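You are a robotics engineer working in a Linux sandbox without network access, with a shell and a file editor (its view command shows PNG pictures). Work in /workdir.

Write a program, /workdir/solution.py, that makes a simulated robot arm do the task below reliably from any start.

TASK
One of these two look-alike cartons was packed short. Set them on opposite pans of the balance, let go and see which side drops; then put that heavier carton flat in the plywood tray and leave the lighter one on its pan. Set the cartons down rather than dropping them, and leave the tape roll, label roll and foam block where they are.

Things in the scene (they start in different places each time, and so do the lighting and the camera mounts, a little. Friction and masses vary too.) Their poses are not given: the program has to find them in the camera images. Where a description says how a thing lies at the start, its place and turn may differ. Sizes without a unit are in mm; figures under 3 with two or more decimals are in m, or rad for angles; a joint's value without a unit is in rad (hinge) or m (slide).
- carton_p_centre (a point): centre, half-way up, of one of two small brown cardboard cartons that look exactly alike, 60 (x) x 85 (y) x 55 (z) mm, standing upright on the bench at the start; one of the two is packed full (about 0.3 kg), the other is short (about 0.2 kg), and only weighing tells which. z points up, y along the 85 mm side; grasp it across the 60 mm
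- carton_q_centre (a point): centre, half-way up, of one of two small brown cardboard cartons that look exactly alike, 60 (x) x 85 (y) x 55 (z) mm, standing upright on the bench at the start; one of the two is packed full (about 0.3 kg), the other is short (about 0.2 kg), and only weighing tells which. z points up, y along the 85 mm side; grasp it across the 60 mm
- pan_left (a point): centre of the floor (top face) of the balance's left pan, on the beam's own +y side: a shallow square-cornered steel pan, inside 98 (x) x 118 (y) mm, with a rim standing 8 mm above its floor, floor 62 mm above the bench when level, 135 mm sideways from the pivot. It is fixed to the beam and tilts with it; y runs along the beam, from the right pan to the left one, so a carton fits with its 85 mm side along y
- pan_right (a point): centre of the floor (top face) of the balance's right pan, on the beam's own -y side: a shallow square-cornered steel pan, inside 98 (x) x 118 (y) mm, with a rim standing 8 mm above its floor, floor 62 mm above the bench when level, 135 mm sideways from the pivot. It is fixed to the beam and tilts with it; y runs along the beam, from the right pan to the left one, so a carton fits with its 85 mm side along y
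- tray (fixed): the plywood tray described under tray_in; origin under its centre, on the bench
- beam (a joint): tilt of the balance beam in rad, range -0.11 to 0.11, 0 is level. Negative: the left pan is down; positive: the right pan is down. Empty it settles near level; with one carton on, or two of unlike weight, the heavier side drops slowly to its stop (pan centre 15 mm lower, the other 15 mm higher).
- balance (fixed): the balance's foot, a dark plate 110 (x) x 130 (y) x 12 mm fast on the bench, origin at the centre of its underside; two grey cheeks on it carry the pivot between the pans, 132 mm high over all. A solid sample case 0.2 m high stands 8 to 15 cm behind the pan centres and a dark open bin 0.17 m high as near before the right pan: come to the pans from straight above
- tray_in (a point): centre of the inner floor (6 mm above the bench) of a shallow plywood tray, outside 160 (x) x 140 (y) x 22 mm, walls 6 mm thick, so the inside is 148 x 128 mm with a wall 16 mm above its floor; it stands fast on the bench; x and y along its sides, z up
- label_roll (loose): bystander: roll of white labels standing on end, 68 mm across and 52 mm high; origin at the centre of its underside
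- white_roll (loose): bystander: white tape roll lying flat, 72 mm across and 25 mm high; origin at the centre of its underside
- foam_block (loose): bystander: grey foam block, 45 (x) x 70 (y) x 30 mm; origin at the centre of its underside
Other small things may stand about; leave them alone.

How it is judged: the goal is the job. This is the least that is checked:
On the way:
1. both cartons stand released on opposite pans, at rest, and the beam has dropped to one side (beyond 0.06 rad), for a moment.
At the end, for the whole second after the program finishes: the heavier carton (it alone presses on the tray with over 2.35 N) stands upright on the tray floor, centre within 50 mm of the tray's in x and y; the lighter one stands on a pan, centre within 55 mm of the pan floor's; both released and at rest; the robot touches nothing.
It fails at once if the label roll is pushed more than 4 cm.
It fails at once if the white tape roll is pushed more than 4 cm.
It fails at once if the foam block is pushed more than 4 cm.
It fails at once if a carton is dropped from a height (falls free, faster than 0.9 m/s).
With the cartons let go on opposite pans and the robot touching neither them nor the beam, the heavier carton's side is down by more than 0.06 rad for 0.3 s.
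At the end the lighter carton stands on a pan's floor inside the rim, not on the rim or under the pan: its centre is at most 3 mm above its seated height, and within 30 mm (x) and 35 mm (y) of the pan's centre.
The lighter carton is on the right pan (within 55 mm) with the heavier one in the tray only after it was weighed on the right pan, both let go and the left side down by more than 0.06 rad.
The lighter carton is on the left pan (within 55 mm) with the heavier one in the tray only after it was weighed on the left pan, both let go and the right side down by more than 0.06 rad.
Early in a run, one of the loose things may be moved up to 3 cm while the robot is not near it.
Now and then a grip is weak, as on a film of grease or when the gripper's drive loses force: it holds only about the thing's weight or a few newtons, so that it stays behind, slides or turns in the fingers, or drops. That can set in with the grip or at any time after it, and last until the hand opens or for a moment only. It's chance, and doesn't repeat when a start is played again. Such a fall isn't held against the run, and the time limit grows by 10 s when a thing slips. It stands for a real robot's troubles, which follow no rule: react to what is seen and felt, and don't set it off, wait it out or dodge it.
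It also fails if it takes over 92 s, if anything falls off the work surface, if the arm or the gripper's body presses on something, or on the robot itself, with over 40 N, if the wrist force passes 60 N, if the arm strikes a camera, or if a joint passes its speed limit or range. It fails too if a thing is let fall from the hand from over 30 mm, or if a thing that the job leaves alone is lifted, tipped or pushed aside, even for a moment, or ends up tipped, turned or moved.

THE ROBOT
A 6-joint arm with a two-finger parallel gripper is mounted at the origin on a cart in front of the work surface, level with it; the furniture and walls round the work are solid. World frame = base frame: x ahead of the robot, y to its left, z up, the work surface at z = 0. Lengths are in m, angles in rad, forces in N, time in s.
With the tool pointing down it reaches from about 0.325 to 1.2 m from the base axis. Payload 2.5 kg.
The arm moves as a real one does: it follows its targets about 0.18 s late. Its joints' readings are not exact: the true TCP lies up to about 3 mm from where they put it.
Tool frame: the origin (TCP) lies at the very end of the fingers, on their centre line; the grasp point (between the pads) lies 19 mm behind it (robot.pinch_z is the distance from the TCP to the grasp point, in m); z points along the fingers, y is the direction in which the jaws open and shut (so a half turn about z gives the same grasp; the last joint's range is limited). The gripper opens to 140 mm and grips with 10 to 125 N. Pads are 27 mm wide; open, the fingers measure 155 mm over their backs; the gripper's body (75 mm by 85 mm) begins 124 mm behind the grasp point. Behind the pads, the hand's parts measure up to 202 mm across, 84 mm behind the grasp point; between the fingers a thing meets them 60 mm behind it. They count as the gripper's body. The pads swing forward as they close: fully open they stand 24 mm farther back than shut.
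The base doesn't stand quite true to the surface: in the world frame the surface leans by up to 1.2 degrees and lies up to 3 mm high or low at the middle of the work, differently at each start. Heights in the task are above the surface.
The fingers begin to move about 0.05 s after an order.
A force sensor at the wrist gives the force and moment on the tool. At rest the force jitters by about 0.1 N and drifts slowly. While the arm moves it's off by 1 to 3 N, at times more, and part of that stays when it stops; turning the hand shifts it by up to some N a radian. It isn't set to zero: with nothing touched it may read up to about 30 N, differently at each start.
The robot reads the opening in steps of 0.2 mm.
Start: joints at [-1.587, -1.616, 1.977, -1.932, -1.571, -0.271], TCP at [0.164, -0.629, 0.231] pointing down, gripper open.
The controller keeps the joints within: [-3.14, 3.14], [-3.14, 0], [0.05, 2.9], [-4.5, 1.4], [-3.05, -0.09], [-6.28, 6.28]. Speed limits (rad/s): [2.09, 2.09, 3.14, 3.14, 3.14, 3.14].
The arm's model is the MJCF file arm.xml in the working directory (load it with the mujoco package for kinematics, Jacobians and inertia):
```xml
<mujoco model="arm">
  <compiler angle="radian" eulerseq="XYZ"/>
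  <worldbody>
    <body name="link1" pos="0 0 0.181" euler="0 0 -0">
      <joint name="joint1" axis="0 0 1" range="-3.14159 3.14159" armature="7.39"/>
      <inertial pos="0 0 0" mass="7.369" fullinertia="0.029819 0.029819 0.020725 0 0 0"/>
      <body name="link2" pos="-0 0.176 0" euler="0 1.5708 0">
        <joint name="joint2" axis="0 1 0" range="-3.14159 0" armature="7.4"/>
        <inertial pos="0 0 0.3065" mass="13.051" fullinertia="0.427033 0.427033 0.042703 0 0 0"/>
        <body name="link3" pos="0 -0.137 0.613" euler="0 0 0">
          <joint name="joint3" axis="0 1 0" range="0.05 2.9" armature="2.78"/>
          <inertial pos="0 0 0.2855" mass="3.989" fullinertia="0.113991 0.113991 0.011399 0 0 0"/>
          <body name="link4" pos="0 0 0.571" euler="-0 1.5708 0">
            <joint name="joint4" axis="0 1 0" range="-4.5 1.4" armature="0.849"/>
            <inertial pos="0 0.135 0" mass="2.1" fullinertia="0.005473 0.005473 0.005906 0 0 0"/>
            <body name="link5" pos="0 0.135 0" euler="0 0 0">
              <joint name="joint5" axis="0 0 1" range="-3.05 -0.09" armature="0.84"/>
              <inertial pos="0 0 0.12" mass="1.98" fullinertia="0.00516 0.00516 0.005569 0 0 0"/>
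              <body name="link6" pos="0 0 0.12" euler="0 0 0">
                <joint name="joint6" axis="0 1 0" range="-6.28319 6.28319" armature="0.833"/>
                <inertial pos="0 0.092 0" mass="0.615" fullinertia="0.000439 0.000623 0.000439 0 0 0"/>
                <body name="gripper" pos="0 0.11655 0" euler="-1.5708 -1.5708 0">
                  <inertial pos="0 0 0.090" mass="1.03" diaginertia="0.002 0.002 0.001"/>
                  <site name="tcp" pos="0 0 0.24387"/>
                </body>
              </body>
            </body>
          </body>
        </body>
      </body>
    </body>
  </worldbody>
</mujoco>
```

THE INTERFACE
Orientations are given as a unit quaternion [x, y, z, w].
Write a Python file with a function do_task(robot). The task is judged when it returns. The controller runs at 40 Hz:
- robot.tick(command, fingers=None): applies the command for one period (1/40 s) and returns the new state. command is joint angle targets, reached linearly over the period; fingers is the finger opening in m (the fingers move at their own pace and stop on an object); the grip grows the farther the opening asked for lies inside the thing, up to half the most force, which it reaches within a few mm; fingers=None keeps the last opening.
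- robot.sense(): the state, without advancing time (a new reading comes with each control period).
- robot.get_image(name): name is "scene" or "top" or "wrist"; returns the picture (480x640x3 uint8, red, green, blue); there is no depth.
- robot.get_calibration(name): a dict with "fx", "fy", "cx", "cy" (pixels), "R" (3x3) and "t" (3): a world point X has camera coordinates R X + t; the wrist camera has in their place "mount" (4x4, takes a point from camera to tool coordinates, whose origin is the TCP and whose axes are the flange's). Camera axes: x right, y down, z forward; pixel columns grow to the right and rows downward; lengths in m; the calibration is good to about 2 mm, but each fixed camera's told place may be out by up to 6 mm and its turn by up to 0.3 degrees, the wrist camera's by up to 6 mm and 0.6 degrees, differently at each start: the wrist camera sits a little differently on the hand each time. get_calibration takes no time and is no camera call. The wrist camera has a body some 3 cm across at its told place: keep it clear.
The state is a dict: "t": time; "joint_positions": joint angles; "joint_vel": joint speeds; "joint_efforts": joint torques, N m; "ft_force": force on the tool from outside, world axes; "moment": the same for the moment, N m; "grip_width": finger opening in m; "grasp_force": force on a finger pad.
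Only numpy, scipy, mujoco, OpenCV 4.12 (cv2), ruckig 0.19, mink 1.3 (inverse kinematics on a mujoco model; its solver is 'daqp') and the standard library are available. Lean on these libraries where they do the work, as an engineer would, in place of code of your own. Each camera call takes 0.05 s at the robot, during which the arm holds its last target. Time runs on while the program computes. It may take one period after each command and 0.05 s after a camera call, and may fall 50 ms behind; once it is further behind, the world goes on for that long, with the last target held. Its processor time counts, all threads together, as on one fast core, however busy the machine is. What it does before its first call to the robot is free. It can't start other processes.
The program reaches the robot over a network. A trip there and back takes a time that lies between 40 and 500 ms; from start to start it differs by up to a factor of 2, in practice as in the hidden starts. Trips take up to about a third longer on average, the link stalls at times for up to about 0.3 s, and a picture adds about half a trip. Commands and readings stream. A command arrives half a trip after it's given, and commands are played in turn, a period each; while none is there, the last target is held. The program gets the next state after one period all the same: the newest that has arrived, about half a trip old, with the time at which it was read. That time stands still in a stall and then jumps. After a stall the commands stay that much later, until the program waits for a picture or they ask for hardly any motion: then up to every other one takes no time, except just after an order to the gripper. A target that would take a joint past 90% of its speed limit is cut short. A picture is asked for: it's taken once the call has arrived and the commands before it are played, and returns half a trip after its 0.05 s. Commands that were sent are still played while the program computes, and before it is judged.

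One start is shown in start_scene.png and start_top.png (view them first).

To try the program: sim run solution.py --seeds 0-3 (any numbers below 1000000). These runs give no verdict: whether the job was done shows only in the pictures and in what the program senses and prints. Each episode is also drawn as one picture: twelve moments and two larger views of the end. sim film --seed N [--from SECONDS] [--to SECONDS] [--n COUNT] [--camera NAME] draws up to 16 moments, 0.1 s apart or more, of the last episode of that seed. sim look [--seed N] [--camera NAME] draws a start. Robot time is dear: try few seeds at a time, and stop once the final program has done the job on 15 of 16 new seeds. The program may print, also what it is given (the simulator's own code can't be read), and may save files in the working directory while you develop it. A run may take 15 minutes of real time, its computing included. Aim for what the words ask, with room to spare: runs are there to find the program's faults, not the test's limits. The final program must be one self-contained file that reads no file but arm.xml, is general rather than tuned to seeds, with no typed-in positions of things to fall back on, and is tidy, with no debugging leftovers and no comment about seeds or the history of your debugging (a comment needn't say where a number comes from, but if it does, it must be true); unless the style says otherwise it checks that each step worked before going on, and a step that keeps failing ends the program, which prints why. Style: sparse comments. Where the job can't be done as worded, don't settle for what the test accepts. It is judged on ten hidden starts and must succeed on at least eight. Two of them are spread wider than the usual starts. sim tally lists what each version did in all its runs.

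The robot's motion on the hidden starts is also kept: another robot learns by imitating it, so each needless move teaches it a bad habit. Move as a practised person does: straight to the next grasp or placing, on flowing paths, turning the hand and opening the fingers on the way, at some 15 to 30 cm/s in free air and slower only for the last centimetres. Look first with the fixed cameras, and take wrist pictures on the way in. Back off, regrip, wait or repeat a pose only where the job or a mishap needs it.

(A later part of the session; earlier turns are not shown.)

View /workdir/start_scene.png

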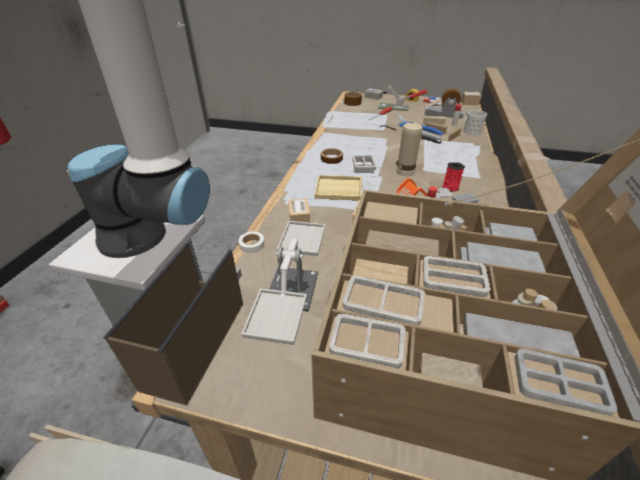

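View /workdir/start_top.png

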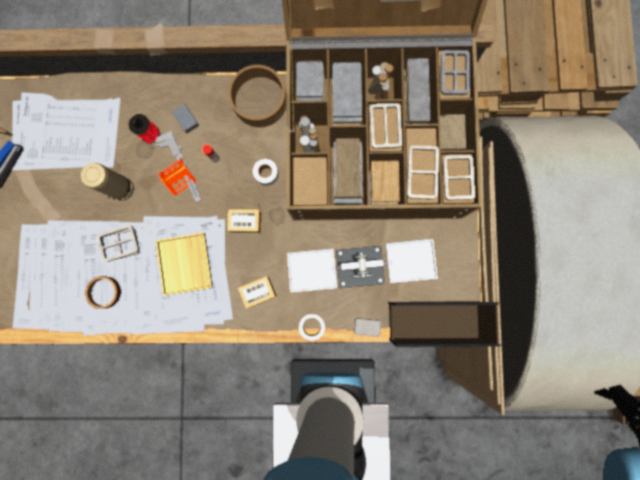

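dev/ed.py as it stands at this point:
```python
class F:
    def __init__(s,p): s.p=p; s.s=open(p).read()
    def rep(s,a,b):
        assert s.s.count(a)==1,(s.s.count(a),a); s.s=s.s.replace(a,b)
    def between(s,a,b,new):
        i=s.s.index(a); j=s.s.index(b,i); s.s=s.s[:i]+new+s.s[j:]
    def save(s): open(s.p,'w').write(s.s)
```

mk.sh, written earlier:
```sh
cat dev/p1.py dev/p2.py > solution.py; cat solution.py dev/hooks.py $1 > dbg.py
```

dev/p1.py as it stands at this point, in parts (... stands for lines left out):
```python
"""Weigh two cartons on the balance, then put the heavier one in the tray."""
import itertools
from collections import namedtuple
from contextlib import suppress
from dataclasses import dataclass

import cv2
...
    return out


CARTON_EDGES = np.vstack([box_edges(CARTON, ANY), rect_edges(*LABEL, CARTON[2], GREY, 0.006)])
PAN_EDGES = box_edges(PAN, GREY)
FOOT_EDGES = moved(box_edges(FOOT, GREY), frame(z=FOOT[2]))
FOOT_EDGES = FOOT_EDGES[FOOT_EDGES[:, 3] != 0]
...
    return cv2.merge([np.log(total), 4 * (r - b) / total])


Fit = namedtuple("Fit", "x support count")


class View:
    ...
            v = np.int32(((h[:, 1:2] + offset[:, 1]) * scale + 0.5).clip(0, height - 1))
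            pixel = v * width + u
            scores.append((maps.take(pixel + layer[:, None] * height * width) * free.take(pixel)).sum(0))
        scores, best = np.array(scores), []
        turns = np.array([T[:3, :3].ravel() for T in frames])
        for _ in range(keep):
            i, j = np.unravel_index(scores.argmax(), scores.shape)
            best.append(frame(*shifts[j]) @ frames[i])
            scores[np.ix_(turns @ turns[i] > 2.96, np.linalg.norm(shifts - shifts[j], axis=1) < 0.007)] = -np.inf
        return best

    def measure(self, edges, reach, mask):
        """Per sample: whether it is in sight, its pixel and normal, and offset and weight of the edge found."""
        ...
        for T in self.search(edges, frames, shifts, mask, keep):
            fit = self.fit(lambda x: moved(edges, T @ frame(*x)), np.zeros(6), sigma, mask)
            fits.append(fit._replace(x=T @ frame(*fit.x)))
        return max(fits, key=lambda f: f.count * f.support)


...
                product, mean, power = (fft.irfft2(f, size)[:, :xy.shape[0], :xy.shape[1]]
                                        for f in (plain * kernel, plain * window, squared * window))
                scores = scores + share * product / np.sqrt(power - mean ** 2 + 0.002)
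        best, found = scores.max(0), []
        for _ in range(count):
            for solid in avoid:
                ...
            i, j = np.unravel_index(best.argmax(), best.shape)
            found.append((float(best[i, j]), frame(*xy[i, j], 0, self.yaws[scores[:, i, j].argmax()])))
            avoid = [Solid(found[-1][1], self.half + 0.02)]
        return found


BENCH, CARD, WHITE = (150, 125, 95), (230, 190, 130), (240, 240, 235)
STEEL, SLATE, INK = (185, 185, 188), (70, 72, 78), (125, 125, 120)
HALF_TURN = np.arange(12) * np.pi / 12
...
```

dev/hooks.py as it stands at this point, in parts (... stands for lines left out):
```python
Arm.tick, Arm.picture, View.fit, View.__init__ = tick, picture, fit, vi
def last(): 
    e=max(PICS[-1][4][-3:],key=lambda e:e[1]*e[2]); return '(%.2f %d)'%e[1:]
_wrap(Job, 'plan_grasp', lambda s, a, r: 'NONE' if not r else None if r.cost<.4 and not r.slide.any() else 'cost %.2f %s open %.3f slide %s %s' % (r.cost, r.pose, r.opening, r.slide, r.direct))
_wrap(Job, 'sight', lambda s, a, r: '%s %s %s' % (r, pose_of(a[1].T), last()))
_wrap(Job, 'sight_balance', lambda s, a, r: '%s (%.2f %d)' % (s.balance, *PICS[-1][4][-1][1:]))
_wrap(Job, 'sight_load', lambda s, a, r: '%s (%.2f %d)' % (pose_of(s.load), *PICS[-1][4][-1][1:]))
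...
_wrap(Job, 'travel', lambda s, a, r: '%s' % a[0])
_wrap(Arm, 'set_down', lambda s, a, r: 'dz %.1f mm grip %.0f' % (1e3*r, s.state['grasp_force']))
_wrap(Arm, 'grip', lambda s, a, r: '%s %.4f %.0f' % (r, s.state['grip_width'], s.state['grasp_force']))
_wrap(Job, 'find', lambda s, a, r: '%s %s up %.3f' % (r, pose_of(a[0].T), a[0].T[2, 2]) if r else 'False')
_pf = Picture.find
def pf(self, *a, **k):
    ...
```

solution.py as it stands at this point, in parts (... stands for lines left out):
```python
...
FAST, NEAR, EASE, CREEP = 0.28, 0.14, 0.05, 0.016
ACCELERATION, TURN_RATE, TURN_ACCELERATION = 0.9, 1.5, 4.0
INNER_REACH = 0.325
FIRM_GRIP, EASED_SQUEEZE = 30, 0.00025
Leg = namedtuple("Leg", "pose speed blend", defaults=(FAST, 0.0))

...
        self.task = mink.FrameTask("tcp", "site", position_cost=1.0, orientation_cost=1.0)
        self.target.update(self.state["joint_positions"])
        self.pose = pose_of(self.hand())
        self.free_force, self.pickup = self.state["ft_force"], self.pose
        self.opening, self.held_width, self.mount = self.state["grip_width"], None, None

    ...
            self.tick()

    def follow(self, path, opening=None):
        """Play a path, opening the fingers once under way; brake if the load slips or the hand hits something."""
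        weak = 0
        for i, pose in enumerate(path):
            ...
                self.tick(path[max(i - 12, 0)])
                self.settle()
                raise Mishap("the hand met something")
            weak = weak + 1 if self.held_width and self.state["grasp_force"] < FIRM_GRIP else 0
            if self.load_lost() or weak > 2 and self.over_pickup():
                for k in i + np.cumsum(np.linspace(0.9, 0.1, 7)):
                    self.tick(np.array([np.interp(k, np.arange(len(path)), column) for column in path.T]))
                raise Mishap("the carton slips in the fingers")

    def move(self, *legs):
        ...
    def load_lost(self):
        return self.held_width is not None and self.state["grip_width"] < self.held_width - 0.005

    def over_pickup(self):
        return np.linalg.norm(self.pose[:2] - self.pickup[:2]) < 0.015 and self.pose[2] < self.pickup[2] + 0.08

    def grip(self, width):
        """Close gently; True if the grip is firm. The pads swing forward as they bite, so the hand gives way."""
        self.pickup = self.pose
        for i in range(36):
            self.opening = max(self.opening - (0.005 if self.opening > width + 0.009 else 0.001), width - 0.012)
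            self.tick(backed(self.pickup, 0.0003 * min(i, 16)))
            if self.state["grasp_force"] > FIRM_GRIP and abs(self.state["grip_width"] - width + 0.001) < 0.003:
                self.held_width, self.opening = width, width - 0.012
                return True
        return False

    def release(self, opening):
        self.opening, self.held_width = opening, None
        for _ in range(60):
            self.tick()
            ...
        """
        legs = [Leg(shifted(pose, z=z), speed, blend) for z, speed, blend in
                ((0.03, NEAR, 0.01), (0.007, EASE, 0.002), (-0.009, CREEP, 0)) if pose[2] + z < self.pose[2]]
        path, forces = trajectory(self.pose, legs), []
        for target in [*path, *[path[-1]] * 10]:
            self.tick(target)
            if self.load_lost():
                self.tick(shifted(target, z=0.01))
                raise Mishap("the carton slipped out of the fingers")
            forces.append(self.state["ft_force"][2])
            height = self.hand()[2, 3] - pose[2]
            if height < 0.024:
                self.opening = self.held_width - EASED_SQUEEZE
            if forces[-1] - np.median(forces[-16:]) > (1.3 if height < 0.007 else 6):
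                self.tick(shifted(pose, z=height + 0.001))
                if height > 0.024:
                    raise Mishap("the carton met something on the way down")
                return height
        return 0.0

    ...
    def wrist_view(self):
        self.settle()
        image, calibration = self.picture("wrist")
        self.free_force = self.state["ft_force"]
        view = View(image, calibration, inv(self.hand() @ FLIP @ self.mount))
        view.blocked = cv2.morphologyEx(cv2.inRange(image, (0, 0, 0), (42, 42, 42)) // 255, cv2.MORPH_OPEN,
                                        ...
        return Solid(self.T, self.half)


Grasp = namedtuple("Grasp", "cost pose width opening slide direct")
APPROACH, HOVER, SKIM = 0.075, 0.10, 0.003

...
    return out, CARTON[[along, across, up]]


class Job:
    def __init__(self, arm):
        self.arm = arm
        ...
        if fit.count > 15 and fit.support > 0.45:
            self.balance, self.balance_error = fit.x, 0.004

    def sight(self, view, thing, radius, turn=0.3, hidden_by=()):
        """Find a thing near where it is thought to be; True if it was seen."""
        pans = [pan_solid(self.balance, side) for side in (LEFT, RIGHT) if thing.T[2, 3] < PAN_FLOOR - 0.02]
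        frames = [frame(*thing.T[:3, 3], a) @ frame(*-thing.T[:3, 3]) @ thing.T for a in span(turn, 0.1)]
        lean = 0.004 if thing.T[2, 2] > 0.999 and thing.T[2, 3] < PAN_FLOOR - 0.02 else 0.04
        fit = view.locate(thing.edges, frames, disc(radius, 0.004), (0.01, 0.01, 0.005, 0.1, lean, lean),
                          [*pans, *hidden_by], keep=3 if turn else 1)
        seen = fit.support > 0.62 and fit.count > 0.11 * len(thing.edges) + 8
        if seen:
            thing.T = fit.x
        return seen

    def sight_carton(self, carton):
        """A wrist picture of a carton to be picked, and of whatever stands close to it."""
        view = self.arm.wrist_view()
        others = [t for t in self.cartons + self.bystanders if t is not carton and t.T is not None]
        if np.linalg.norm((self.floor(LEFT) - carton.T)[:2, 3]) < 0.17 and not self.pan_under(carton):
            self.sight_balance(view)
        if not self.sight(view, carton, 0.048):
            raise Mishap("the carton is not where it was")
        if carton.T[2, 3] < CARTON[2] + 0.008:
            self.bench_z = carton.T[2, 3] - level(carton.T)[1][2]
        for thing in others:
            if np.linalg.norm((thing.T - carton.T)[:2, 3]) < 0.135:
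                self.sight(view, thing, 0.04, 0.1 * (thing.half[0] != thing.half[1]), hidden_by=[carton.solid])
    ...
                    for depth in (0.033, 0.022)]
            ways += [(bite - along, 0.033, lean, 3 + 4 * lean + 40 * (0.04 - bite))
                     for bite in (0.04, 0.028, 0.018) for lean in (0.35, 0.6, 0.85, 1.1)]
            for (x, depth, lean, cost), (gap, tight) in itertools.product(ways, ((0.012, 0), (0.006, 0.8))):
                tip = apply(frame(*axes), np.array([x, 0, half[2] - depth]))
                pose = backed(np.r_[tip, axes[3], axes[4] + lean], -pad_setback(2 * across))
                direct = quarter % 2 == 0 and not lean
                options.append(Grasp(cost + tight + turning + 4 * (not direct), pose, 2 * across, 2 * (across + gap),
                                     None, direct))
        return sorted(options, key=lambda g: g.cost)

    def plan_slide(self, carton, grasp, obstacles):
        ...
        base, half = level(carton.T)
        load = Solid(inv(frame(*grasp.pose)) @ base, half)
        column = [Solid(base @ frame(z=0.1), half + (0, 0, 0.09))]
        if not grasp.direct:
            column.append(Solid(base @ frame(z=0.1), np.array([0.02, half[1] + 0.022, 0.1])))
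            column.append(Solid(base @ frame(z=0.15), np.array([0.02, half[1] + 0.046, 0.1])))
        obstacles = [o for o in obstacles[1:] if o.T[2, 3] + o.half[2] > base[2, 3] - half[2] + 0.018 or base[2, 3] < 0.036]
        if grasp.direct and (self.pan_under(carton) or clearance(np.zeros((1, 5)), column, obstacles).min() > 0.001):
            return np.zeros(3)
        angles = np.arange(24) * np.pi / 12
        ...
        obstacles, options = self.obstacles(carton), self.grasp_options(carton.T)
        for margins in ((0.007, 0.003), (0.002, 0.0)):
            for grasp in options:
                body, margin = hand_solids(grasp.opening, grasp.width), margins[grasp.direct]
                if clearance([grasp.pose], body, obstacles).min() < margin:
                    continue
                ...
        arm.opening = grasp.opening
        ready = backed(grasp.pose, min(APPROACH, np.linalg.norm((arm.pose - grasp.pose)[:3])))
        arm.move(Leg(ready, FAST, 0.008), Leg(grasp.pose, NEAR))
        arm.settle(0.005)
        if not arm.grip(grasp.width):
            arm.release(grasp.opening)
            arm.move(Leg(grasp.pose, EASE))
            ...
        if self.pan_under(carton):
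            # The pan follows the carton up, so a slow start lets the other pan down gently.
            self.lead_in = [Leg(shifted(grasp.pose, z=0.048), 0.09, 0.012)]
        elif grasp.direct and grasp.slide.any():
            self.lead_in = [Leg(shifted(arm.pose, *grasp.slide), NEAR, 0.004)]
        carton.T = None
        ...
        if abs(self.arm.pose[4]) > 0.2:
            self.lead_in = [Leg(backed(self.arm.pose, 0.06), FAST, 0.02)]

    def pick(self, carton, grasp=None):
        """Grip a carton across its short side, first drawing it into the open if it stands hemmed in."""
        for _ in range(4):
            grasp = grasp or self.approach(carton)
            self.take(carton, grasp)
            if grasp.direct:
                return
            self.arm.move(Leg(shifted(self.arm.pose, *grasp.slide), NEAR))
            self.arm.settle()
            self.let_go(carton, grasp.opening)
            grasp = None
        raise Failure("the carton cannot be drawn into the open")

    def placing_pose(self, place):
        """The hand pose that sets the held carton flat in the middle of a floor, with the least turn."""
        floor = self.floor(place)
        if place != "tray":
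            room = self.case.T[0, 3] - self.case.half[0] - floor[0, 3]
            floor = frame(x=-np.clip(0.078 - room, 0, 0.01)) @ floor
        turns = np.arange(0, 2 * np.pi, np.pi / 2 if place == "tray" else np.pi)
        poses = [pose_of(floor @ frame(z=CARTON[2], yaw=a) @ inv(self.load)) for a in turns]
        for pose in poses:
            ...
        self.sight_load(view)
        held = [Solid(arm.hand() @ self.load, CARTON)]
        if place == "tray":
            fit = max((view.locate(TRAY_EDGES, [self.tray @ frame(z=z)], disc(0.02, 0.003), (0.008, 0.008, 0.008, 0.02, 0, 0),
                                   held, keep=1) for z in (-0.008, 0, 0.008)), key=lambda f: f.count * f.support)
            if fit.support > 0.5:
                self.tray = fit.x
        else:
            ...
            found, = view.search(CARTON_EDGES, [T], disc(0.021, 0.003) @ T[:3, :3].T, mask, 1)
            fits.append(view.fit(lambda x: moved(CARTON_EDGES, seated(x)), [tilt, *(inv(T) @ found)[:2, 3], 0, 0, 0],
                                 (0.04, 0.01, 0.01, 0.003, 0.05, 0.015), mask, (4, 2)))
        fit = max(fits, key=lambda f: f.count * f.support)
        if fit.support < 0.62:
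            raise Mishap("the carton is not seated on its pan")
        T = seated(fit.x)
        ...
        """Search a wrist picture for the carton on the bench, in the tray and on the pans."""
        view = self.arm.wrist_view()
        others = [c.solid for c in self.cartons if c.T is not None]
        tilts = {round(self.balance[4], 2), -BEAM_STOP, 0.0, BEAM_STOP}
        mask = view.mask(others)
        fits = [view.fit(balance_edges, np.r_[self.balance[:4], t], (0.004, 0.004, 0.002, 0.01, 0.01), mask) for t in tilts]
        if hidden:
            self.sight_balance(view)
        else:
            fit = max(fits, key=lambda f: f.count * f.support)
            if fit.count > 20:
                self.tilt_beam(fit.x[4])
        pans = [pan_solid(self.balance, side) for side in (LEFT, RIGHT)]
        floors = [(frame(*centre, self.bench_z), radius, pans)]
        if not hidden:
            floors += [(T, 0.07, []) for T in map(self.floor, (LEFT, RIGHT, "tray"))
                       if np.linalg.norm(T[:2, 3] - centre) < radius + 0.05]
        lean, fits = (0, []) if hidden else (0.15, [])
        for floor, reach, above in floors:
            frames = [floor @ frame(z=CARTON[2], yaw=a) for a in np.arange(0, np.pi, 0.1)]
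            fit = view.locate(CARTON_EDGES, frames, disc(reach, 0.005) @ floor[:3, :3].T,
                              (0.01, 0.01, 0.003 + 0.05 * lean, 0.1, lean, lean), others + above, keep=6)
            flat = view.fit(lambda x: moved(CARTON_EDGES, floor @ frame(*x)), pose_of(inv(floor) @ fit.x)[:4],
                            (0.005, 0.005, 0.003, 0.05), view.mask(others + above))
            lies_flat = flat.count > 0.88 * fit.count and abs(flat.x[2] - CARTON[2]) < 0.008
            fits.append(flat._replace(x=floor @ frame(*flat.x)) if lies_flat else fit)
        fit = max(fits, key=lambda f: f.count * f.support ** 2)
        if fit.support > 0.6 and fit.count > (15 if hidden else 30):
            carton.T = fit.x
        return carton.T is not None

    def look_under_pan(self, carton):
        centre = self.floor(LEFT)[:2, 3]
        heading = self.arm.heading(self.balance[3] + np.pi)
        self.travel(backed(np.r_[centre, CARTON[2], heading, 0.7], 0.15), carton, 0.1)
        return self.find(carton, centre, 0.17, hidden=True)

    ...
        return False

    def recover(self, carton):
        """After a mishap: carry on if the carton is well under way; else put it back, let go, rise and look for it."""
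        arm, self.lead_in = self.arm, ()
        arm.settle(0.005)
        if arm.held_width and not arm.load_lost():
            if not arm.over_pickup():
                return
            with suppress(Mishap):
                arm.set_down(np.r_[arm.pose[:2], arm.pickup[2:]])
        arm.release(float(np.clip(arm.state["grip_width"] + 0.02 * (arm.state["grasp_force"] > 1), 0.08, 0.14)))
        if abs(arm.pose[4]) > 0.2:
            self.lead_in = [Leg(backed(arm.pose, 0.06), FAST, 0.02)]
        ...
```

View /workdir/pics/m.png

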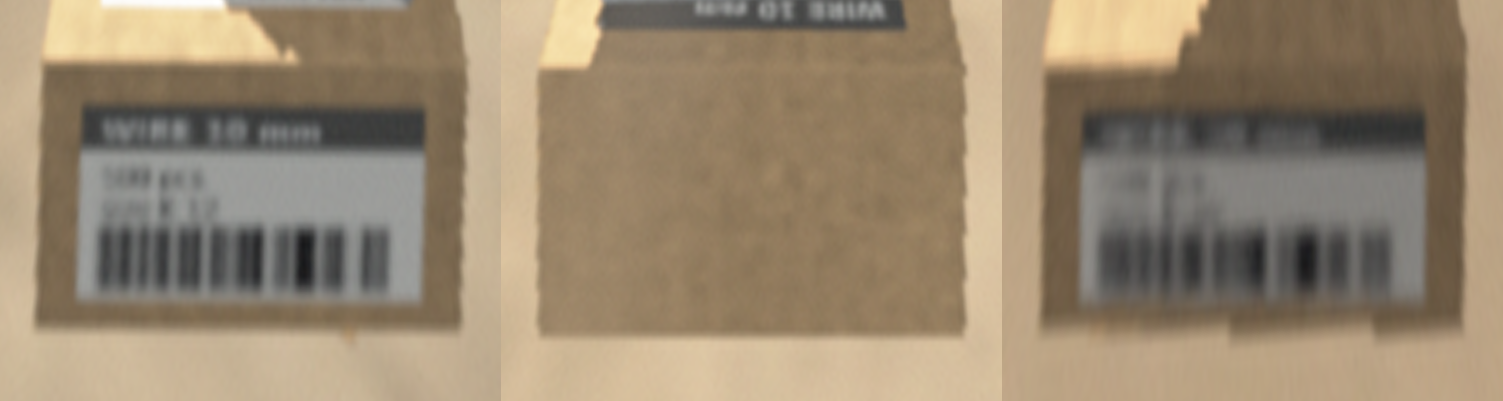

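```bash
cd /workdir/dev; python - <<'E'
from ed import F
f=F('p1.py')
f.rep('''CARTON_EDGES = np.vstack([box_edges(CARTON, ANY), rect_edges(*LABEL, CARTON[2], GREY, 0.006)])
''','''PLAIN_EDGES = box_edges(CARTON, ANY)
CARTON_EDGES = np.vstack([PLAIN_EDGES, rect_edges(*LABEL, CARTON[2], GREY, 0.006)])
SIDE_LABEL = np.vstack([rect_edges(0.034, 0.0198, 0, GREY, 0.006),
                        line_edge((-0.034, 0.0108, 0), (0.034, 0.0108, 0), (0, 1, 0), (0, 0, 1), (0, 0, 1), ANY, 0.004)])
LABELLED_EDGES = np.vstack([CARTON_EDGES, moved(SIDE_LABEL, frame(y=-CARTON[1], z=-0.0015, roll=np.pi / 2))])
''')
f.rep('''Fit = namedtuple("Fit", "x support count")
''','''class Fit(namedtuple("Fit", "x support count")):
    """A fitted model: count is how many samples lie on an edge, support their share of those in sight."""

    @property
    def merit(self):
        return self.count * self.support


def best(fits):
    return max(fits, key=lambda fit: fit.merit)
''')
f.rep("return max(fits, key=lambda f: f.count * f.support)","return best(fits)")
f.rep("scores, best = np.array(scores), []","scores, found = np.array(scores), []")
f.rep("best.append(frame(*shifts[j]) @ frames[i])","found.append(frame(*shifts[j]) @ frames[i])")
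f.rep("-np.inf\n        return best","-np.inf\n        return found")
f.between("        best, found = scores.max(0), []","        return found\n\n\nBENCH",'''        peaks, found = scores.max(0), []
        for _ in range(count):
            for solid in avoid:
                peaks[(np.abs((xy - solid.T[:2, 3]) @ solid.T[:2, :2]) < solid.half[:2]).all(-1)] = -1
            i, j = np.unravel_index(peaks.argmax(), peaks.shape)
            found.append((float(peaks[i, j]), frame(*xy[i, j], 0, self.yaws[scores[:, i, j].argmax()])))
            avoid = [Solid(found[-1][1], self.half + 0.02)]
''')
f.save()

f=F('p2.py')
f.rep('''            weak = weak + 1 if self.held_width and self.state["grasp_force"] < FIRM_GRIP else 0
            if self.load_lost() or weak > 2 and self.over_pickup():''','''            if self.load_lost():''')
f.rep("        weak = 0\n","")
f.rep("the carton slips in the fingers","the carton slipped out of the fingers")
f.rep("brake if the load slips or","brake if the load is lost or")
f.rep('''self.free_force, self.pickup = self.state["ft_force"], self.pose''','''self.free_force = self.state["ft_force"]''')
f.between("    def over_pickup","    def release(",'''    def grip(self, width):
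        """Close gently; True if the grip took. The pads swing forward as they bite, so the hand gives way."""
        start = self.pose
        for i in range(40):
            self.opening = max(self.opening - (0.005 if self.opening > width + 0.009 else 0.001), width - 0.012)
            self.tick(backed(start, 0.0003 * min(i, 16)))
            if (self.state["grasp_force"] > (FIRM_GRIP if i < 30 else EASED_GRIP)
                    and abs(self.state["grip_width"] - width + 0.001) < 0.003):
                self.held_width, self.opening = width, width - 0.012
                return True
        return False

''')
f.rep("FIRM_GRIP, EASED_SQUEEZE = 30, 0.00025","FIRM_GRIP, EASED_GRIP, PAD_STIFFNESS = 30, 5, 26e3")
f.rep('''            if height < 0.024:
                self.opening = self.held_width - EASED_SQUEEZE
''','''            if height < 0.024:
                eased += 1
                if eased == 1:
                    self.opening = self.held_width - EASED_GRIP / PAD_STIFFNESS
                elif eased % 9 == 0 and self.state["grasp_force"] < 3 * EASED_GRIP:
                    self.opening += (self.state["grasp_force"] - EASED_GRIP) / PAD_STIFFNESS
''')
f.rep("path, forces = trajectory(self.pose, legs), []","path, forces, eased = trajectory(self.pose, legs), [], 0")
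f.rep('''            if not arm.over_pickup():
                return
            with suppress(Mishap):
                arm.set_down(np.r_[arm.pose[:2], arm.pickup[2:]])
''','''            return
''')
f.rep("carry on if the carton is well under way; else put it back, let go, rise and look for it","unless the carton is still held, open the hand, rise and look for it")
f.rep("        arm.settle(0.005)\n        if arm.held_width and","        if arm.held_width and")
f.rep('''            fit = max((view.locate(TRAY_EDGES, [self.tray @ frame(z=z)], disc(0.02, 0.003), (0.008, 0.008, 0.008, 0.02, 0, 0),
                                   held, keep=1) for z in (-0.008, 0, 0.008)), key=lambda f: f.count * f.support)
''','''            fit = best(view.locate(TRAY_EDGES, [self.tray @ frame(z=z)], disc(0.02, 0.003),
                                   (0.008, 0.008, 0.008, 0.02, 0, 0), held, keep=1) for z in (-0.008, 0, 0.008))
''')
f.rep('''        fit = max(fits, key=lambda f: f.count * f.support)
        if fit.support < 0.62:''','''        fit = best(fits)
        if fit.support < 0.62:''')

# tipped cartons
f.rep('''Grasp = namedtuple("Grasp", "cost pose width opening slide direct")''','''# use: what the grip is good for. PLACE: carrying upright; DRAW: only drawing into the open;
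# ROLL: turning a fallen carton a quarter turn towards upright; SHIFT: taking it to where that can be done.
Grasp = namedtuple("Grasp", "cost pose width opening use slide", defaults=(None,))
PLACE, DRAW, ROLL, SHIFT = "place", "draw", "roll", "shift"''')
f.rep('''class Job:''','''def upright(T):
    return T[2, 2] > 0.7


def which_way_up(view, T, mask):
    """Refit a carton-like box at T in each way it could be lying; the labels tell them apart."""
    base, half = level(T)
    fits = []
    for R in Rotation.create_group("O").as_matrix():
        size = np.abs(R) @ CARTON
        if np.abs(size - half)[:2].max() < 0.003:
            guess = base @ frame(z=size[2] - half[2])
            guess[:3, :3] = guess[:3, :3] @ R
            fit = view.fit(lambda x: moved(LABELLED_EDGES, guess @ frame(*x)), np.zeros(6), [0.003] * 3 + [0.03] * 3, mask, (4, 2))
            fits.append(fit._replace(x=guess @ frame(*fit.x)))
    return best(fits)


class Job:''')
f.between("    def sight(self, view","    def sight_carton",'''    def sight(self, view, thing, radius, turn=0.3, hidden_by=()):
        """Find a thing near where it is thought to be; True if it was seen."""
        T, low = thing.T, thing.T[2, 3] < PAN_FLOOR - 0.015
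        hidden_by = [*hidden_by, *(pan_solid(self.balance, side) for side in (LEFT, RIGHT) if low)]
        frames = [frame(*T[:3, 3], a) @ frame(*-T[:3, 3]) @ T for a in span(turn, 0.1)]
        flat = low and T[2, 2] > 0.999 or any(self.stands_in(thing, side) for side in (LEFT, RIGHT))
        lean = 0.008 if flat else 0.04
        edges = thing.edges if upright(T) else PLAIN_EDGES
        fit = view.locate(edges, frames, disc(radius, 0.004), (0.01, 0.01, 0.005, 0.1, lean, lean), hidden_by, 3 if turn else 1)
        if not upright(T):
            fit = which_way_up(view, fit.x, view.mask(hidden_by))
        seen = fit.support > (0.62 if upright(T) else 0.5) and fit.count > 0.11 * len(edges) + 8
        if seen:
            thing.T = fit.x
        return seen

''')
f.rep('''        if carton.T[2, 3] < CARTON[2] + 0.008:
            self.bench_z = carton.T[2, 3] - level(carton.T)[1][2]
''','''        if carton.T[2, 2] > 0.999 and abs(carton.T[2, 3] - CARTON[2]) < 0.009:
            self.bench_z = carton.T[2, 3] - CARTON[2]
''')
f.between('''            for (x, depth, lean, cost), (gap, tight)''','''        return sorted(options''','''            top = T[:3, 2] @ frame(*axes)[:3, 0]
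            if abs(top) > 0.7 or T[2, 2] < -0.7 and quarter % 2 == 0:
                ways += [(0.006 * np.sign(lean), half[2] + 0.006, lean, -9 + abs(lean - 0.78))
                         for lean in (0.55, 0.78, 1.0, -0.55, -0.78) if lean * top < 0.3]
            for (x, depth, lean, cost), (gap, tight) in itertools.product(ways, ((0.012, 0), (0.006, 0.8))):
                tip = apply(frame(*axes), np.array([x, 0, half[2] - depth]))
                pose = backed(np.r_[tip, axes[3], axes[4] + lean], -pad_setback(2 * across))
                use = ROLL if cost < 0 else DRAW if lean or quarter % 2 else PLACE if upright(T) else SHIFT
                options.append(Grasp(cost + tight + turning + 4 * (use == DRAW), pose, 2 * across, 2 * (across + gap), use))
''')
f.rep("        if not grasp.direct:\n            column","        if grasp.use == DRAW:\n            column")
f.rep("if grasp.direct and (self.pan_under","if grasp.use != DRAW and (self.pan_under")
f.rep("margins[grasp.direct]","margins[grasp.use == PLACE]")
f.rep("elif grasp.direct and grasp.slide.any():","elif grasp.use != DRAW and grasp.slide.any():")
f.between("    def pick(self","    def placing_pose",'''    def pick(self, carton, grasp=None):
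        """Grip a carton upright across its short side, first freeing it or standing it up if need be."""
        for _ in range(6):
            grasp = grasp or self.approach(carton)
            base = level(carton.T)[0]
            self.take(carton, grasp)
            if grasp.use == PLACE:
                return
            if grasp.use == DRAW:
                self.arm.move(Leg(shifted(self.arm.pose, *grasp.slide), NEAR))
                self.arm.settle()
            else:
                pose = self.plan_lay_down(carton, grasp, grasp.pose[4] - pose_of(base)[4] * np.cos(grasp.pose[3] - pose_of(base)[3]))
                self.travel(shifted(pose, z=0.035), carton)
                self.arm.set_down(pose)
            self.let_go(carton, grasp.opening)
            grasp = None
        raise Failure("the carton cannot be freed and stood up")

''')
f.rep('''    # Moves
''','''    def plan_lay_down(self, carton, grasp, lean):
        """Where to put a fallen carton on the open bench: rolled a quarter turn, or with room to roll it."""
        pitch = lean - np.sign(lean) * np.pi / 2 if grasp.use == ROLL else 0.0
        middle = (self.floor(LEFT) + self.tray)[:3, 3] / 2
        spots = sorted((middle + disc(0.16, 0.02))[:, :2], key=lambda xy: np.linalg.norm(xy - self.arm.pose[:2]))
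        yaws = sorted(map(self.arm.heading, self.arm.pose[3] + np.arange(8) * np.pi / 4), key=lambda a: abs(a - self.arm.pose[3]))
        body = [*hand_solids(grasp.opening, grasp.width), Solid(self.load, CARTON + 0.012)]
        obstacles = self.obstacles(carton)[1:]
        for xy, yaw in itertools.product(spots, yaws):
            T = frame(yaw=yaw, pitch=pitch) @ self.load
            pose = np.r_[xy - T[:2, 3], self.bench_z + level(T)[1][2] - T[2, 3], yaw, pitch]
            # A top that faces left, away from the balance, can be reached for the next roll.
            if (INNER_REACH + 0.09 < xy[0] < self.case.T[0, 3] - self.case.half[0] and (abs(T[2, 2]) > 0.7 or T[1, 2] > 0.6)
                    and clearance([pose, backed(pose, 0.06), shifted(pose, z=0.05)], body, obstacles).min() > 0.012
                    and self.arm.can_reach(pose)):
                return pose
        raise Failure("there is no room to stand the carton up")

    # Moves
''')
f.between("        tilts = {round(","    def look_under_pan",'''        if hidden:
            self.sight_balance(view)
        else:
            fit = best(view.fit(balance_edges, np.r_[self.balance[:4], tilt], (0.004, 0.004, 0.002, 0.01, 0.01),
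                                view.mask(others)) for tilt in span(BEAM_STOP, BEAM_STOP / 2))
            if fit.count > 20:
                self.tilt_beam(fit.x[4])
        floors = [(frame(*centre, self.bench_z), radius, others + [pan_solid(self.balance, side) for side in (LEFT, RIGHT)])]
        floors += [(T, 0.075, others) for T in map(self.floor, (LEFT, RIGHT, "tray"))
                   if not hidden and np.linalg.norm(T[:2, 3] - centre) < radius + 0.05]
        lean, fits = 0.0 if hidden else 0.15, []
        for edges, lying in ((CARTON_EDGES, frame(z=CARTON[2])), (PLAIN_EDGES, frame(z=CARTON[1], roll=np.pi / 2)),
                             (PLAIN_EDGES, frame(z=CARTON[0], pitch=np.pi / 2))):
            for floor, reach, hidden_by in floors:
                frames = [floor @ frame(yaw=a) @ lying for a in np.arange(0, np.pi, 0.1)]
                sigma = (0.01, 0.01, 0.003 + 0.05 * lean, 0.1, lean, lean)
                fit = view.locate(edges, frames, disc(reach, 0.005) @ floor[:3, :3].T, sigma, hidden_by, keep=6)
                mask = view.mask(hidden_by)
                if not hidden:
                    fit = which_way_up(view, fit.x, mask)
                fits.append(flattened(view, fit, floor, mask) if upright(fit.x) and not hidden else fit)
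            fit = best(fits)
            if hidden or fit.support > 0.75 and fit.count > 55:
                break
        if fit.support > (0.6 if hidden else 0.55) and fit.count > (15 if hidden else 32):
            carton.T = fit.x
        return carton.T is not None

''')
f.rep('''class Job:''','''def flattened(view, fit, floor, mask):
    """The fit of an upright carton, laid flat on the floor unless the picture says that it leans."""
    flat = view.fit(lambda x: moved(LABELLED_EDGES, floor @ frame(*x)), pose_of(inv(floor) @ fit.x)[:4],
                    (0.005, 0.005, 0.003, 0.05), mask)
    lies_flat = flat.count > 0.88 * fit.count and abs(flat.x[2] - CARTON[2]) < 0.008
    return fit._replace(x=floor @ frame(*flat.x)) if lies_flat else fit


class Job:''')
f.save()
f=F('p1.py'); f.rep("from contextlib import suppress\n",""); f.save()
f=F('hooks.py'); f.rep("r.slide, r.direct)","r.slide, r.use)"); f.rep("r.cost<.4 and not","0<=r.cost<.4 and not"); f.rep("'%s %s %s' % (r, pose_of(a[1].T), last())","'%s %s z%s %s' % (r, pose_of(a[1].T), a[1].T[:3, 2].round(2), last())"); f.rep("'%s %s up %.3f' % (r, pose_of(a[0].T), a[0].T[2, 2])","'%s %s up %s' % (r, pose_of(a[0].T), a[0].T[:3, 2].round(2))");f.save()
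E
cat > tip.py <<'E'


# ---- test: leave a carton badly, as after a fall, then let the program recover
import os
CASES = {}
_work = Job.work
def work(self):
    if not hasattr(self, 'did'):
        self.did = True
        arm, c = self.arm, self.cartons[0]; self.current = c
        case = CASES_BY_SUM[int(PICS[0][0].sum()) % len(CASES_BY_SUM)] if CASE is None else CASE
        print('CASE', case)
        g = self.approach(c); base = pose_of(c.T)
        if case in ('sideA', 'sideB', 'end'):
            yaw = base[3] + (0 if case == 'end' else np.pi / 2)
            yaw = min((arm.heading(yaw), arm.heading(yaw + np.pi)), key=lambda a: np.sin(a))
            w = .06 if case == 'end' else .085
            lean = -.7 if case == 'sideB' else .78
            pose = backed(np.r_[base[:3], yaw, lean], -.008 - pad_setback(w))
            g = Grasp(0, pose, w, w + .024, ROLL, np.zeros(3))
            self.travel(backed(pose, .1), c, g.opening); self.take(c, g)
            pitch = lean - np.sign(lean) * np.pi / 2
            T = frame(yaw=yaw, pitch=pitch) @ self.load
            p = np.r_[base[:2] - T[:2, 3], self.bench_z + level(T)[1][2] - T[2, 3], yaw, pitch]
            self.travel(shifted(p, z=.035), c); arm.set_down(p); self.let_go(c, g.opening)
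            self.travel(np.r_[base[:2] + (.02, -.03), .17, yaw + .5, 0], c)
        else:
            self.take(c, g)
            place, off = {'rimx': (RIGHT, (.035, 0)), 'rimy': (RIGHT, (0, .032)), 'wall': ('tray', (.0, .055))}[case]
            p = self.placing_pose(place); p[:2] += off[::-1]; p[2] += .022 if place == 'tray' else .012
            self.travel(shifted(p, z=.03), c); arm.move(Leg(p, EASE)); arm.settle(); self.let_go(c, .08)
            self.travel(shifted(p, z=.1), c)
        c.T = None; self.expect_beam()
        raise Mishap('staged')
    return _work(self)
Job.work = work
E
cd ..; for c in sideA end rimy; do (cat dev/tip.py; echo "CASE='$c'") > dev/case.py; sh dev/mk.sh dev/case.py; cp dbg.py dbg_$c.py; done; sim run dbg_sideA.py --seeds 9 | sed -n '1,2p;/CASE/,$p'; sim run dbg_end.py --seeds 10| sed -n '1,2p;/CASE/,$p'; sim run dbg_rimy.py --seeds 11| sed -n '1,2p;/CASE/,$p'
```

```text
seed 9: ran (55.63 s, 0.77 s of it while the program computed)
  peaks (forces smoothed over 0.04 s; joint_speed as a share of its limit): {'wrist_N': 14.61, 'joint_speed': 0.68}
    CASE sideA
    0.23-4.08 travel [ 0.511   0.137   0.1188 -2.3562  0.    ]
    4.47-4.47 sight True [ 0.4914  0.1539  0.0261  0.7626 -0.0015] z[0. 0. 1.] (0.91 79)
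    4.47-4.47 sight True [ 0.5673  0.2425  0.026  -2.259  -0.001 ] z[-0. -0.  1.] (0.75 63)
    4.47-4.47 sight True [ 0.3758  0.0885  0.0123  0.     -0.0002] z[ 0. -0.  1.] (0.59 48)
    4.47-6.22 travel [ 0.4503  0.1969  0.0863 -0.8082  0.78  ]
    7.47-7.92 grip True 0.0843 34
    7.92-9.75 travel [ 0.4849  0.1607  0.0543 -0.8082 -0.7908]
    9.75-10.93 set_down dz 1.2 mm grip 4
    11.12-13.03 travel [ 0.5114  0.1239  0.17   -0.3082  0.    ]
    Mishap: staged
    13.05-13.35 travel [ 0.5114  0.1239  0.175  -0.3082  0.    ]
    13.35-13.53 find True [ 0.4945  0.1526  0.0235  0.7685 -0.0373] up [ 0.69 -0.72 -0.02]
    13.53-13.53 plan_grasp cost -8.51 [0.4875 0.1598 0.0114 2.3387 0.5659] open 0.109 slide [0. 0. 0.] roll
    13.53-16.41 travel [0.5248 0.1212 0.0958 2.3387 0.5659]
    16.72-16.72 sight True [ 0.4926  0.1531  0.0279  0.7633 -0.0194] z[ 0.69 -0.72 -0.01] (0.96 51)
    16.72-16.72 sight True [ 0.5669  0.2447  0.0241 -2.2519 -0.0002] z[ 0. -0.  1.] (0.82 83)
    16.72-16.72 sight True [ 0.3769  0.0898  0.0138 -0.     -0.0013] z[ 0. -0.  1.] (0.97 27)
    16.72-16.72 plan_grasp cost -8.77 [0.4858 0.1603 0.0158 2.3339 0.5619] open 0.109 slide [0. 0. 0.] roll
    18.04-18.49 grip True 0.0843 34
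    18.49-20.51 travel [ 0.4401  0.2026  0.0522  2.3339 -1.0089]
    20.51-21.66 set_down dz 1.5 mm grip 7
    21.86-24.31 travel [0.4329 0.2101 0.12   3.8852 0.0002]
    24.59-24.59 sight True [ 0.4318  0.2109  0.0273  0.7594 -0.001 ] z[ 0.01 -0.01  1.  ] (0.94 81)
    24.59-24.59 sight True [ 0.376   0.0883  0.0148 -0.     -0.0013] z[0. 0. 1.] (1.00 27)
    25.89-26.37 grip True 0.0587 38
    26.37-30.04 travel [ 0.5464 -0.3492  0.1328  4.5865 -0.    ]
    30.38-30.38 sight_load [-0.0004 -0.0001  0.0064  3.138  -0.0067] (0.86 74)
    30.38-30.38 sight_balance [ 0.559  -0.2215  0.0012  1.4427 -0.0003] (0.68 38)
    30.38-31.86 set_down dz 1.5 mm grip 6
    32.06-35.01 travel [ 0.5669  0.2447  0.1155  4.0313 -0.0002]
    35.37-35.37 sight True [ 0.5673  0.2437  0.0246 -2.254   0.0009] z[0. 0. 1.] (0.92 79)
    36.64-37.17 grip True 0.0587 38
    37.17-39.22 travel [ 0.5766 -0.0849  0.1505  4.5843 -0.11  ]
    39.61-39.61 sight_load [ 0.0007 -0.0001  0.0077  0.0019  0.0082] (0.83 72)
    39.61-39.61 sight_balance [ 0.558  -0.2222  0.0016  1.4463  0.1099] (0.68 41)
    39.61-41.18 set_down dz -1.5 mm grip 5
    41.36-42.21 travel [ 0.575  -0.0862  0.1752  4.5859  0.    ]
    42.21-42.43 read_beam 0.077 [ 0.5752 -0.0878  0.1032 -1.6971 -0.0772] [0.41 0.4  0.86 0.91 0.91]
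       fixed check 0.80 [ 0.5411 -0.3539] [ 0.5421 -0.3529]
    42.72-42.84 read_beam 0.109 [ 0.5754 -0.087   0.1043 -1.6989 -0.1083] [0.39 0.42 0.85 0.91 0.92]
    42.99-43.11 read_beam 0.108 [ 0.5754 -0.0869  0.1043 -1.6985 -0.1082] [0.4  0.44 0.87 0.87 0.92]
    43.11-44.63 travel [ 0.541  -0.3616  0.1695  4.5844 -0.1084]
    45.00-45.00 sight True [ 0.5428 -0.3533  0.0764  1.4387  0.1072] z[-0.   -0.11  0.99] (0.89 77)
    46.27-46.75 grip True 0.0587 42
    46.75-50.95 travel [ 0.5256  0.4215  0.0768  4.7949 -0.    ]
    51.28-51.28 sight_load [ 0.0001  0.      0.0054 -3.1405 -0.0441] (0.84 73)
    51.28-52.78 set_down dz -0.6 mm grip 6
    52.98-53.73 travel [0.5202 0.4187 0.1018 4.8075 0.    ]
    54.07-54.07 sight True [ 0.5205  0.4181  0.0327  1.6676 -0.0004] z[0.01 0.   1.  ] (0.95 82)
       fixed check 0.75 [ 0.5677 -0.0815] [ 0.5747 -0.0925]
    Done: the heavier carton is in the tray, the lighter on the left pan
    force dips [(46.92, 46)]
    force peaks [(31.9, 15), (52.8, 17)]
    end 54.24 /workdir/data/r_455768.pkl
seed 9 drawn, picture: /workdir/pics/film_30_9.png
1 run
seed 10: ran (53.18 s, 0.64 s of it while the program computed)
  peaks (forces smoothed over 0.04 s; joint_speed as a share of its limit): {'wrist_N': 18.32, 'joint_speed': 0.73}
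    CASE end
    0.21-4.34 travel [ 0.524   0.238   0.1188 -1.5708  0.    ]
    4.78-4.78 sight True [ 0.526   0.2345  0.0295 -1.6652 -0.0021] z[-0. -0.  1.] (0.90 78)
    4.78-4.78 sight True [0.6437 0.2604 0.0271 0.9098 0.0005] z[-0. -0.  1.] (0.69 39)
    4.78-5.90 travel [ 0.5318  0.2966  0.0927 -1.6652  0.78  ]
    7.12-7.55 grip True 0.0593 31
    7.55-9.40 travel [ 0.5266  0.2409  0.0731 -1.6652 -0.7908]
    9.40-10.43 set_down dz 3.4 mm grip 8
    10.62-12.47 travel [ 0.546   0.2045  0.17   -1.1652  0.    ]
    Mishap: staged
    12.50-12.80 travel [ 0.546   0.2045  0.175  -1.1652  0.    ]
    12.80-12.94 find True [ 0.527   0.2317  0.0459  2.0772 -1.5542] up [-0.09 -1.   -0.01]
    12.94-12.94 plan_grasp cost -8.74 [0.5278 0.24   0.0377 1.4771 0.7937] open 0.084 slide [0. 0. 0.] roll
    12.94-15.77 travel [0.5212 0.169  0.1079 1.4771 0.7937]
    16.06-16.06 sight True [ 0.5263  0.2325  0.044  -1.2809  1.5615] z[-0.11 -0.99 -0.01] (0.38 39)
    16.06-16.06 sight True [0.6415 0.2617 0.0295 0.9247 0.0025] z[-0. -0.  1.] (0.83 70)
    16.06-16.06 plan_grasp cost -9.00 [0.5272 0.2407 0.0358 1.4566 0.7886] open 0.084 slide [0. 0. 0.] roll
    17.38-17.83 grip True 0.0591 48
    17.83-19.61 travel [ 0.5147  0.2229  0.0577  1.4566 -0.7822]
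    19.61-20.71 set_down dz 2.1 mm grip 11
    20.91-22.61 travel [0.5154 0.2289 0.124  1.4529 0.0086]
    22.88-22.88 sight True [0.5166 0.2338 0.0322 1.4513 0.0083] z[-0.   -0.01  1.  ] (0.95 82)
    22.88-22.88 sight True [0.6419 0.2605 0.0324 0.9225 0.0033] z[-0. -0.  1.] (0.80 71)
    24.18-24.62 grip True 0.0587 38
    24.62-27.98 travel [ 0.5246 -0.344   0.1328  1.4085  0.    ]
    28.24-28.24 sight_load [-0.0005  0.0005  0.0062 -0.0026 -0.0061] (0.87 66)
    28.24-28.24 sight_balance [ 0.5479 -0.2159 -0.0024  1.4088 -0.    ] (0.72 41)
    28.24-29.69 set_down dz 2.0 mm grip 7
    29.87-33.19 travel [0.6417 0.2602 0.1237 0.9225 0.0033]
    33.58-33.58 sight True [0.6411 0.2611 0.0306 0.9335 0.0053] z[-0.   -0.01  1.  ] (0.90 78)
    34.88-35.33 grip True 0.0589 39
    35.33-37.93 travel [ 0.5702 -0.08    0.1475  1.4088  0.11  ]
    38.23-38.23 sight_load [-0.     -0.      0.0084  0.0029  0.0111] (0.89 65)
    38.23-38.23 sight_balance [ 0.5478 -0.2151 -0.0004  1.4091  0.1101] (0.96 37)
    38.23-39.58 set_down dz 2.1 mm grip 16
    39.75-40.58 travel [ 0.5699 -0.0799  0.1767  1.4061  0.    ]
    40.58-40.81 read_beam 0.107 [ 0.5698 -0.0806  0.1063  1.4078  0.1041] [0.52 0.53 0.76 0.9  0.9 ]
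       fixed check 0.78 [ 0.5258 -0.3407] [ 0.5268 -0.3457]
    41.07-41.19 read_beam 0.100 [ 0.57   -0.0804  0.1056  1.4095  0.1031] [0.54 0.55 0.75 0.9  0.9 ]
    41.19-42.67 travel [ 0.5252 -0.355   0.1678  1.4088  0.0996]
    42.98-42.98 sight True [ 0.5271 -0.3472  0.0744  1.4084  0.1005] z[-0.01 -0.1   0.99] (0.88 76)
    44.23-44.68 grip True 0.0587 38
    44.68-48.86 travel [ 0.5028  0.4168  0.0768  1.6836 -0.    ]
    49.15-49.15 sight_load [ 0.0015  0.0003  0.007  -0.0003  0.0076] (0.89 69)
    49.15-50.48 set_down dz 1.1 mm grip 5
    50.65-51.40 travel [0.5034 0.4127 0.1111 1.6897 0.    ]
    51.69-51.69 sight True [0.5031 0.4126 0.0413 1.6941 0.001 ] z[ 0. -0.  1.] (0.93 80)
       fixed check 0.80 [ 0.5681 -0.0777] [ 0.5691 -0.0857]
    Done: the heavier carton is in the tray, the lighter on the left pan
    force dips []
    force peaks [(10.4, 22), (20.8, 17), (29.7, 15)]
    end 51.80 /workdir/data/r_975504.pkl
seed 10 drawn, picture: /workdir/pics/film_31_10.png
1 run
seed 11: ran (35.83 s, 0.57 s of it while the program computed)
  peaks (forces smoothed over 0.04 s; joint_speed as a share of its limit): {'wrist_N': 32.06, 'joint_speed': 0.45}
    CASE rimy
    0.21-4.30 travel [ 0.612   0.175   0.1188 -0.5236  0.    ]
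    4.60-4.60 sight_balance [ 0.5456 -0.0927 -0.0045  1.4456 -0.0007] (0.66 43)
    4.60-4.60 sight True [ 0.6227  0.1757  0.0244 -0.5783  0.0004] z[-0.  0.  1.] (0.89 77)
    5.93-6.38 grip True 0.0587 38
    6.38-9.73 travel [ 0.5607 -0.2266  0.1203 -1.696   0.    ]
    10.78-11.61 travel [ 0.5607 -0.2266  0.1903 -1.696   0.    ]
    Mishap: staged
    11.63-11.73 travel [ 0.5607 -0.2266  0.1903 -1.696   0.    ]
    11.73-11.93 find True [ 0.554  -0.2235  0.0797  1.45    0.0909] up [-0.08 -0.08  0.99]
    11.93-12.65 travel [ 0.553  -0.2317  0.1707 -1.6916 -0.0909]
    12.89-12.89 sight True [ 0.5546 -0.2229  0.0787  1.4503  0.1118] z[-0.11 -0.1   0.99] (0.81 82)
    14.19-14.59 grip True 0.0616 55
    14.59-15.72 travel [ 0.5281 -0.2266  0.1283 -1.696   0.    ]
    15.98-15.98 sight_load [-0.0001  0.0002  0.0066 -3.1328 -0.0028] (0.73 58)
    15.98-15.98 sight_balance [ 0.5452 -0.0921 -0.0054  1.451  -0.    ] (0.94 45)
    15.98-17.13 set_down dz 7.7 mm grip 62
    17.31-19.81 travel [ 0.437   0.207   0.1188 -2.3562  0.    ]
    20.12-20.12 sight True [0.4524 0.1873 0.0225 0.8383 0.002 ] z[-0. -0.  1.] (0.91 78)
    21.50-21.95 grip True 0.0587 37
    21.95-23.45 travel [ 0.5617  0.0446  0.1502 -1.6906 -0.11  ]
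    23.77-23.77 sight_load [0.0004 0.0005 0.0054 3.1409 0.0088] (0.89 69)
    23.77-23.77 sight_balance [ 0.5464 -0.0933 -0.0014  1.4492  0.1095] (0.72 38)
    23.77-25.39 set_down dz -2.5 mm grip 5
    25.57-26.39 travel [ 0.563   0.0427  0.1712 -1.6917  0.    ]
    26.39-26.60 read_beam -0.107 [ 0.5616  0.0365  0.0718  1.4477 -0.1078] [0.89 0.88 0.51 0.5  0.51]
       fixed check 0.79 [ 0.5244 -0.2305] [ 0.5284 -0.2265]
    26.93-27.04 read_beam -0.100 [ 0.5617  0.0369  0.0711  1.4456 -0.102 ] [0.89 0.89 0.8  0.43 0.43]
    28.34-28.79 grip True 0.0587 38
    28.79-31.29 travel [ 0.4823  0.4011  0.0768 -1.5602  0.    ]
    31.60-31.60 sight_load [ 0.0002  0.0004  0.0063 -3.1391 -0.0075] (0.90 70)
    31.60-33.17 set_down dz -0.5 mm grip 7
    33.35-34.10 travel [ 0.4922  0.4019  0.0976 -1.5687  0.    ]
    34.39-34.39 sight True [0.4918 0.4019 0.0285 1.5736 0.0009] z[-0. -0.  1.] (0.91 78)
       fixed check 0.83 [ 0.5249 -0.2325] [ 0.5289 -0.2225]
    Done: the heavier carton is in the tray, the lighter on the right pan
    force dips [(6.63, 46)]
    force peaks [(17.2, 36)]
    end 34.51 /workdir/data/r_282348.pkl
seed 11 drawn, picture: /workdir/pics/film_32_11.png
1 run
```

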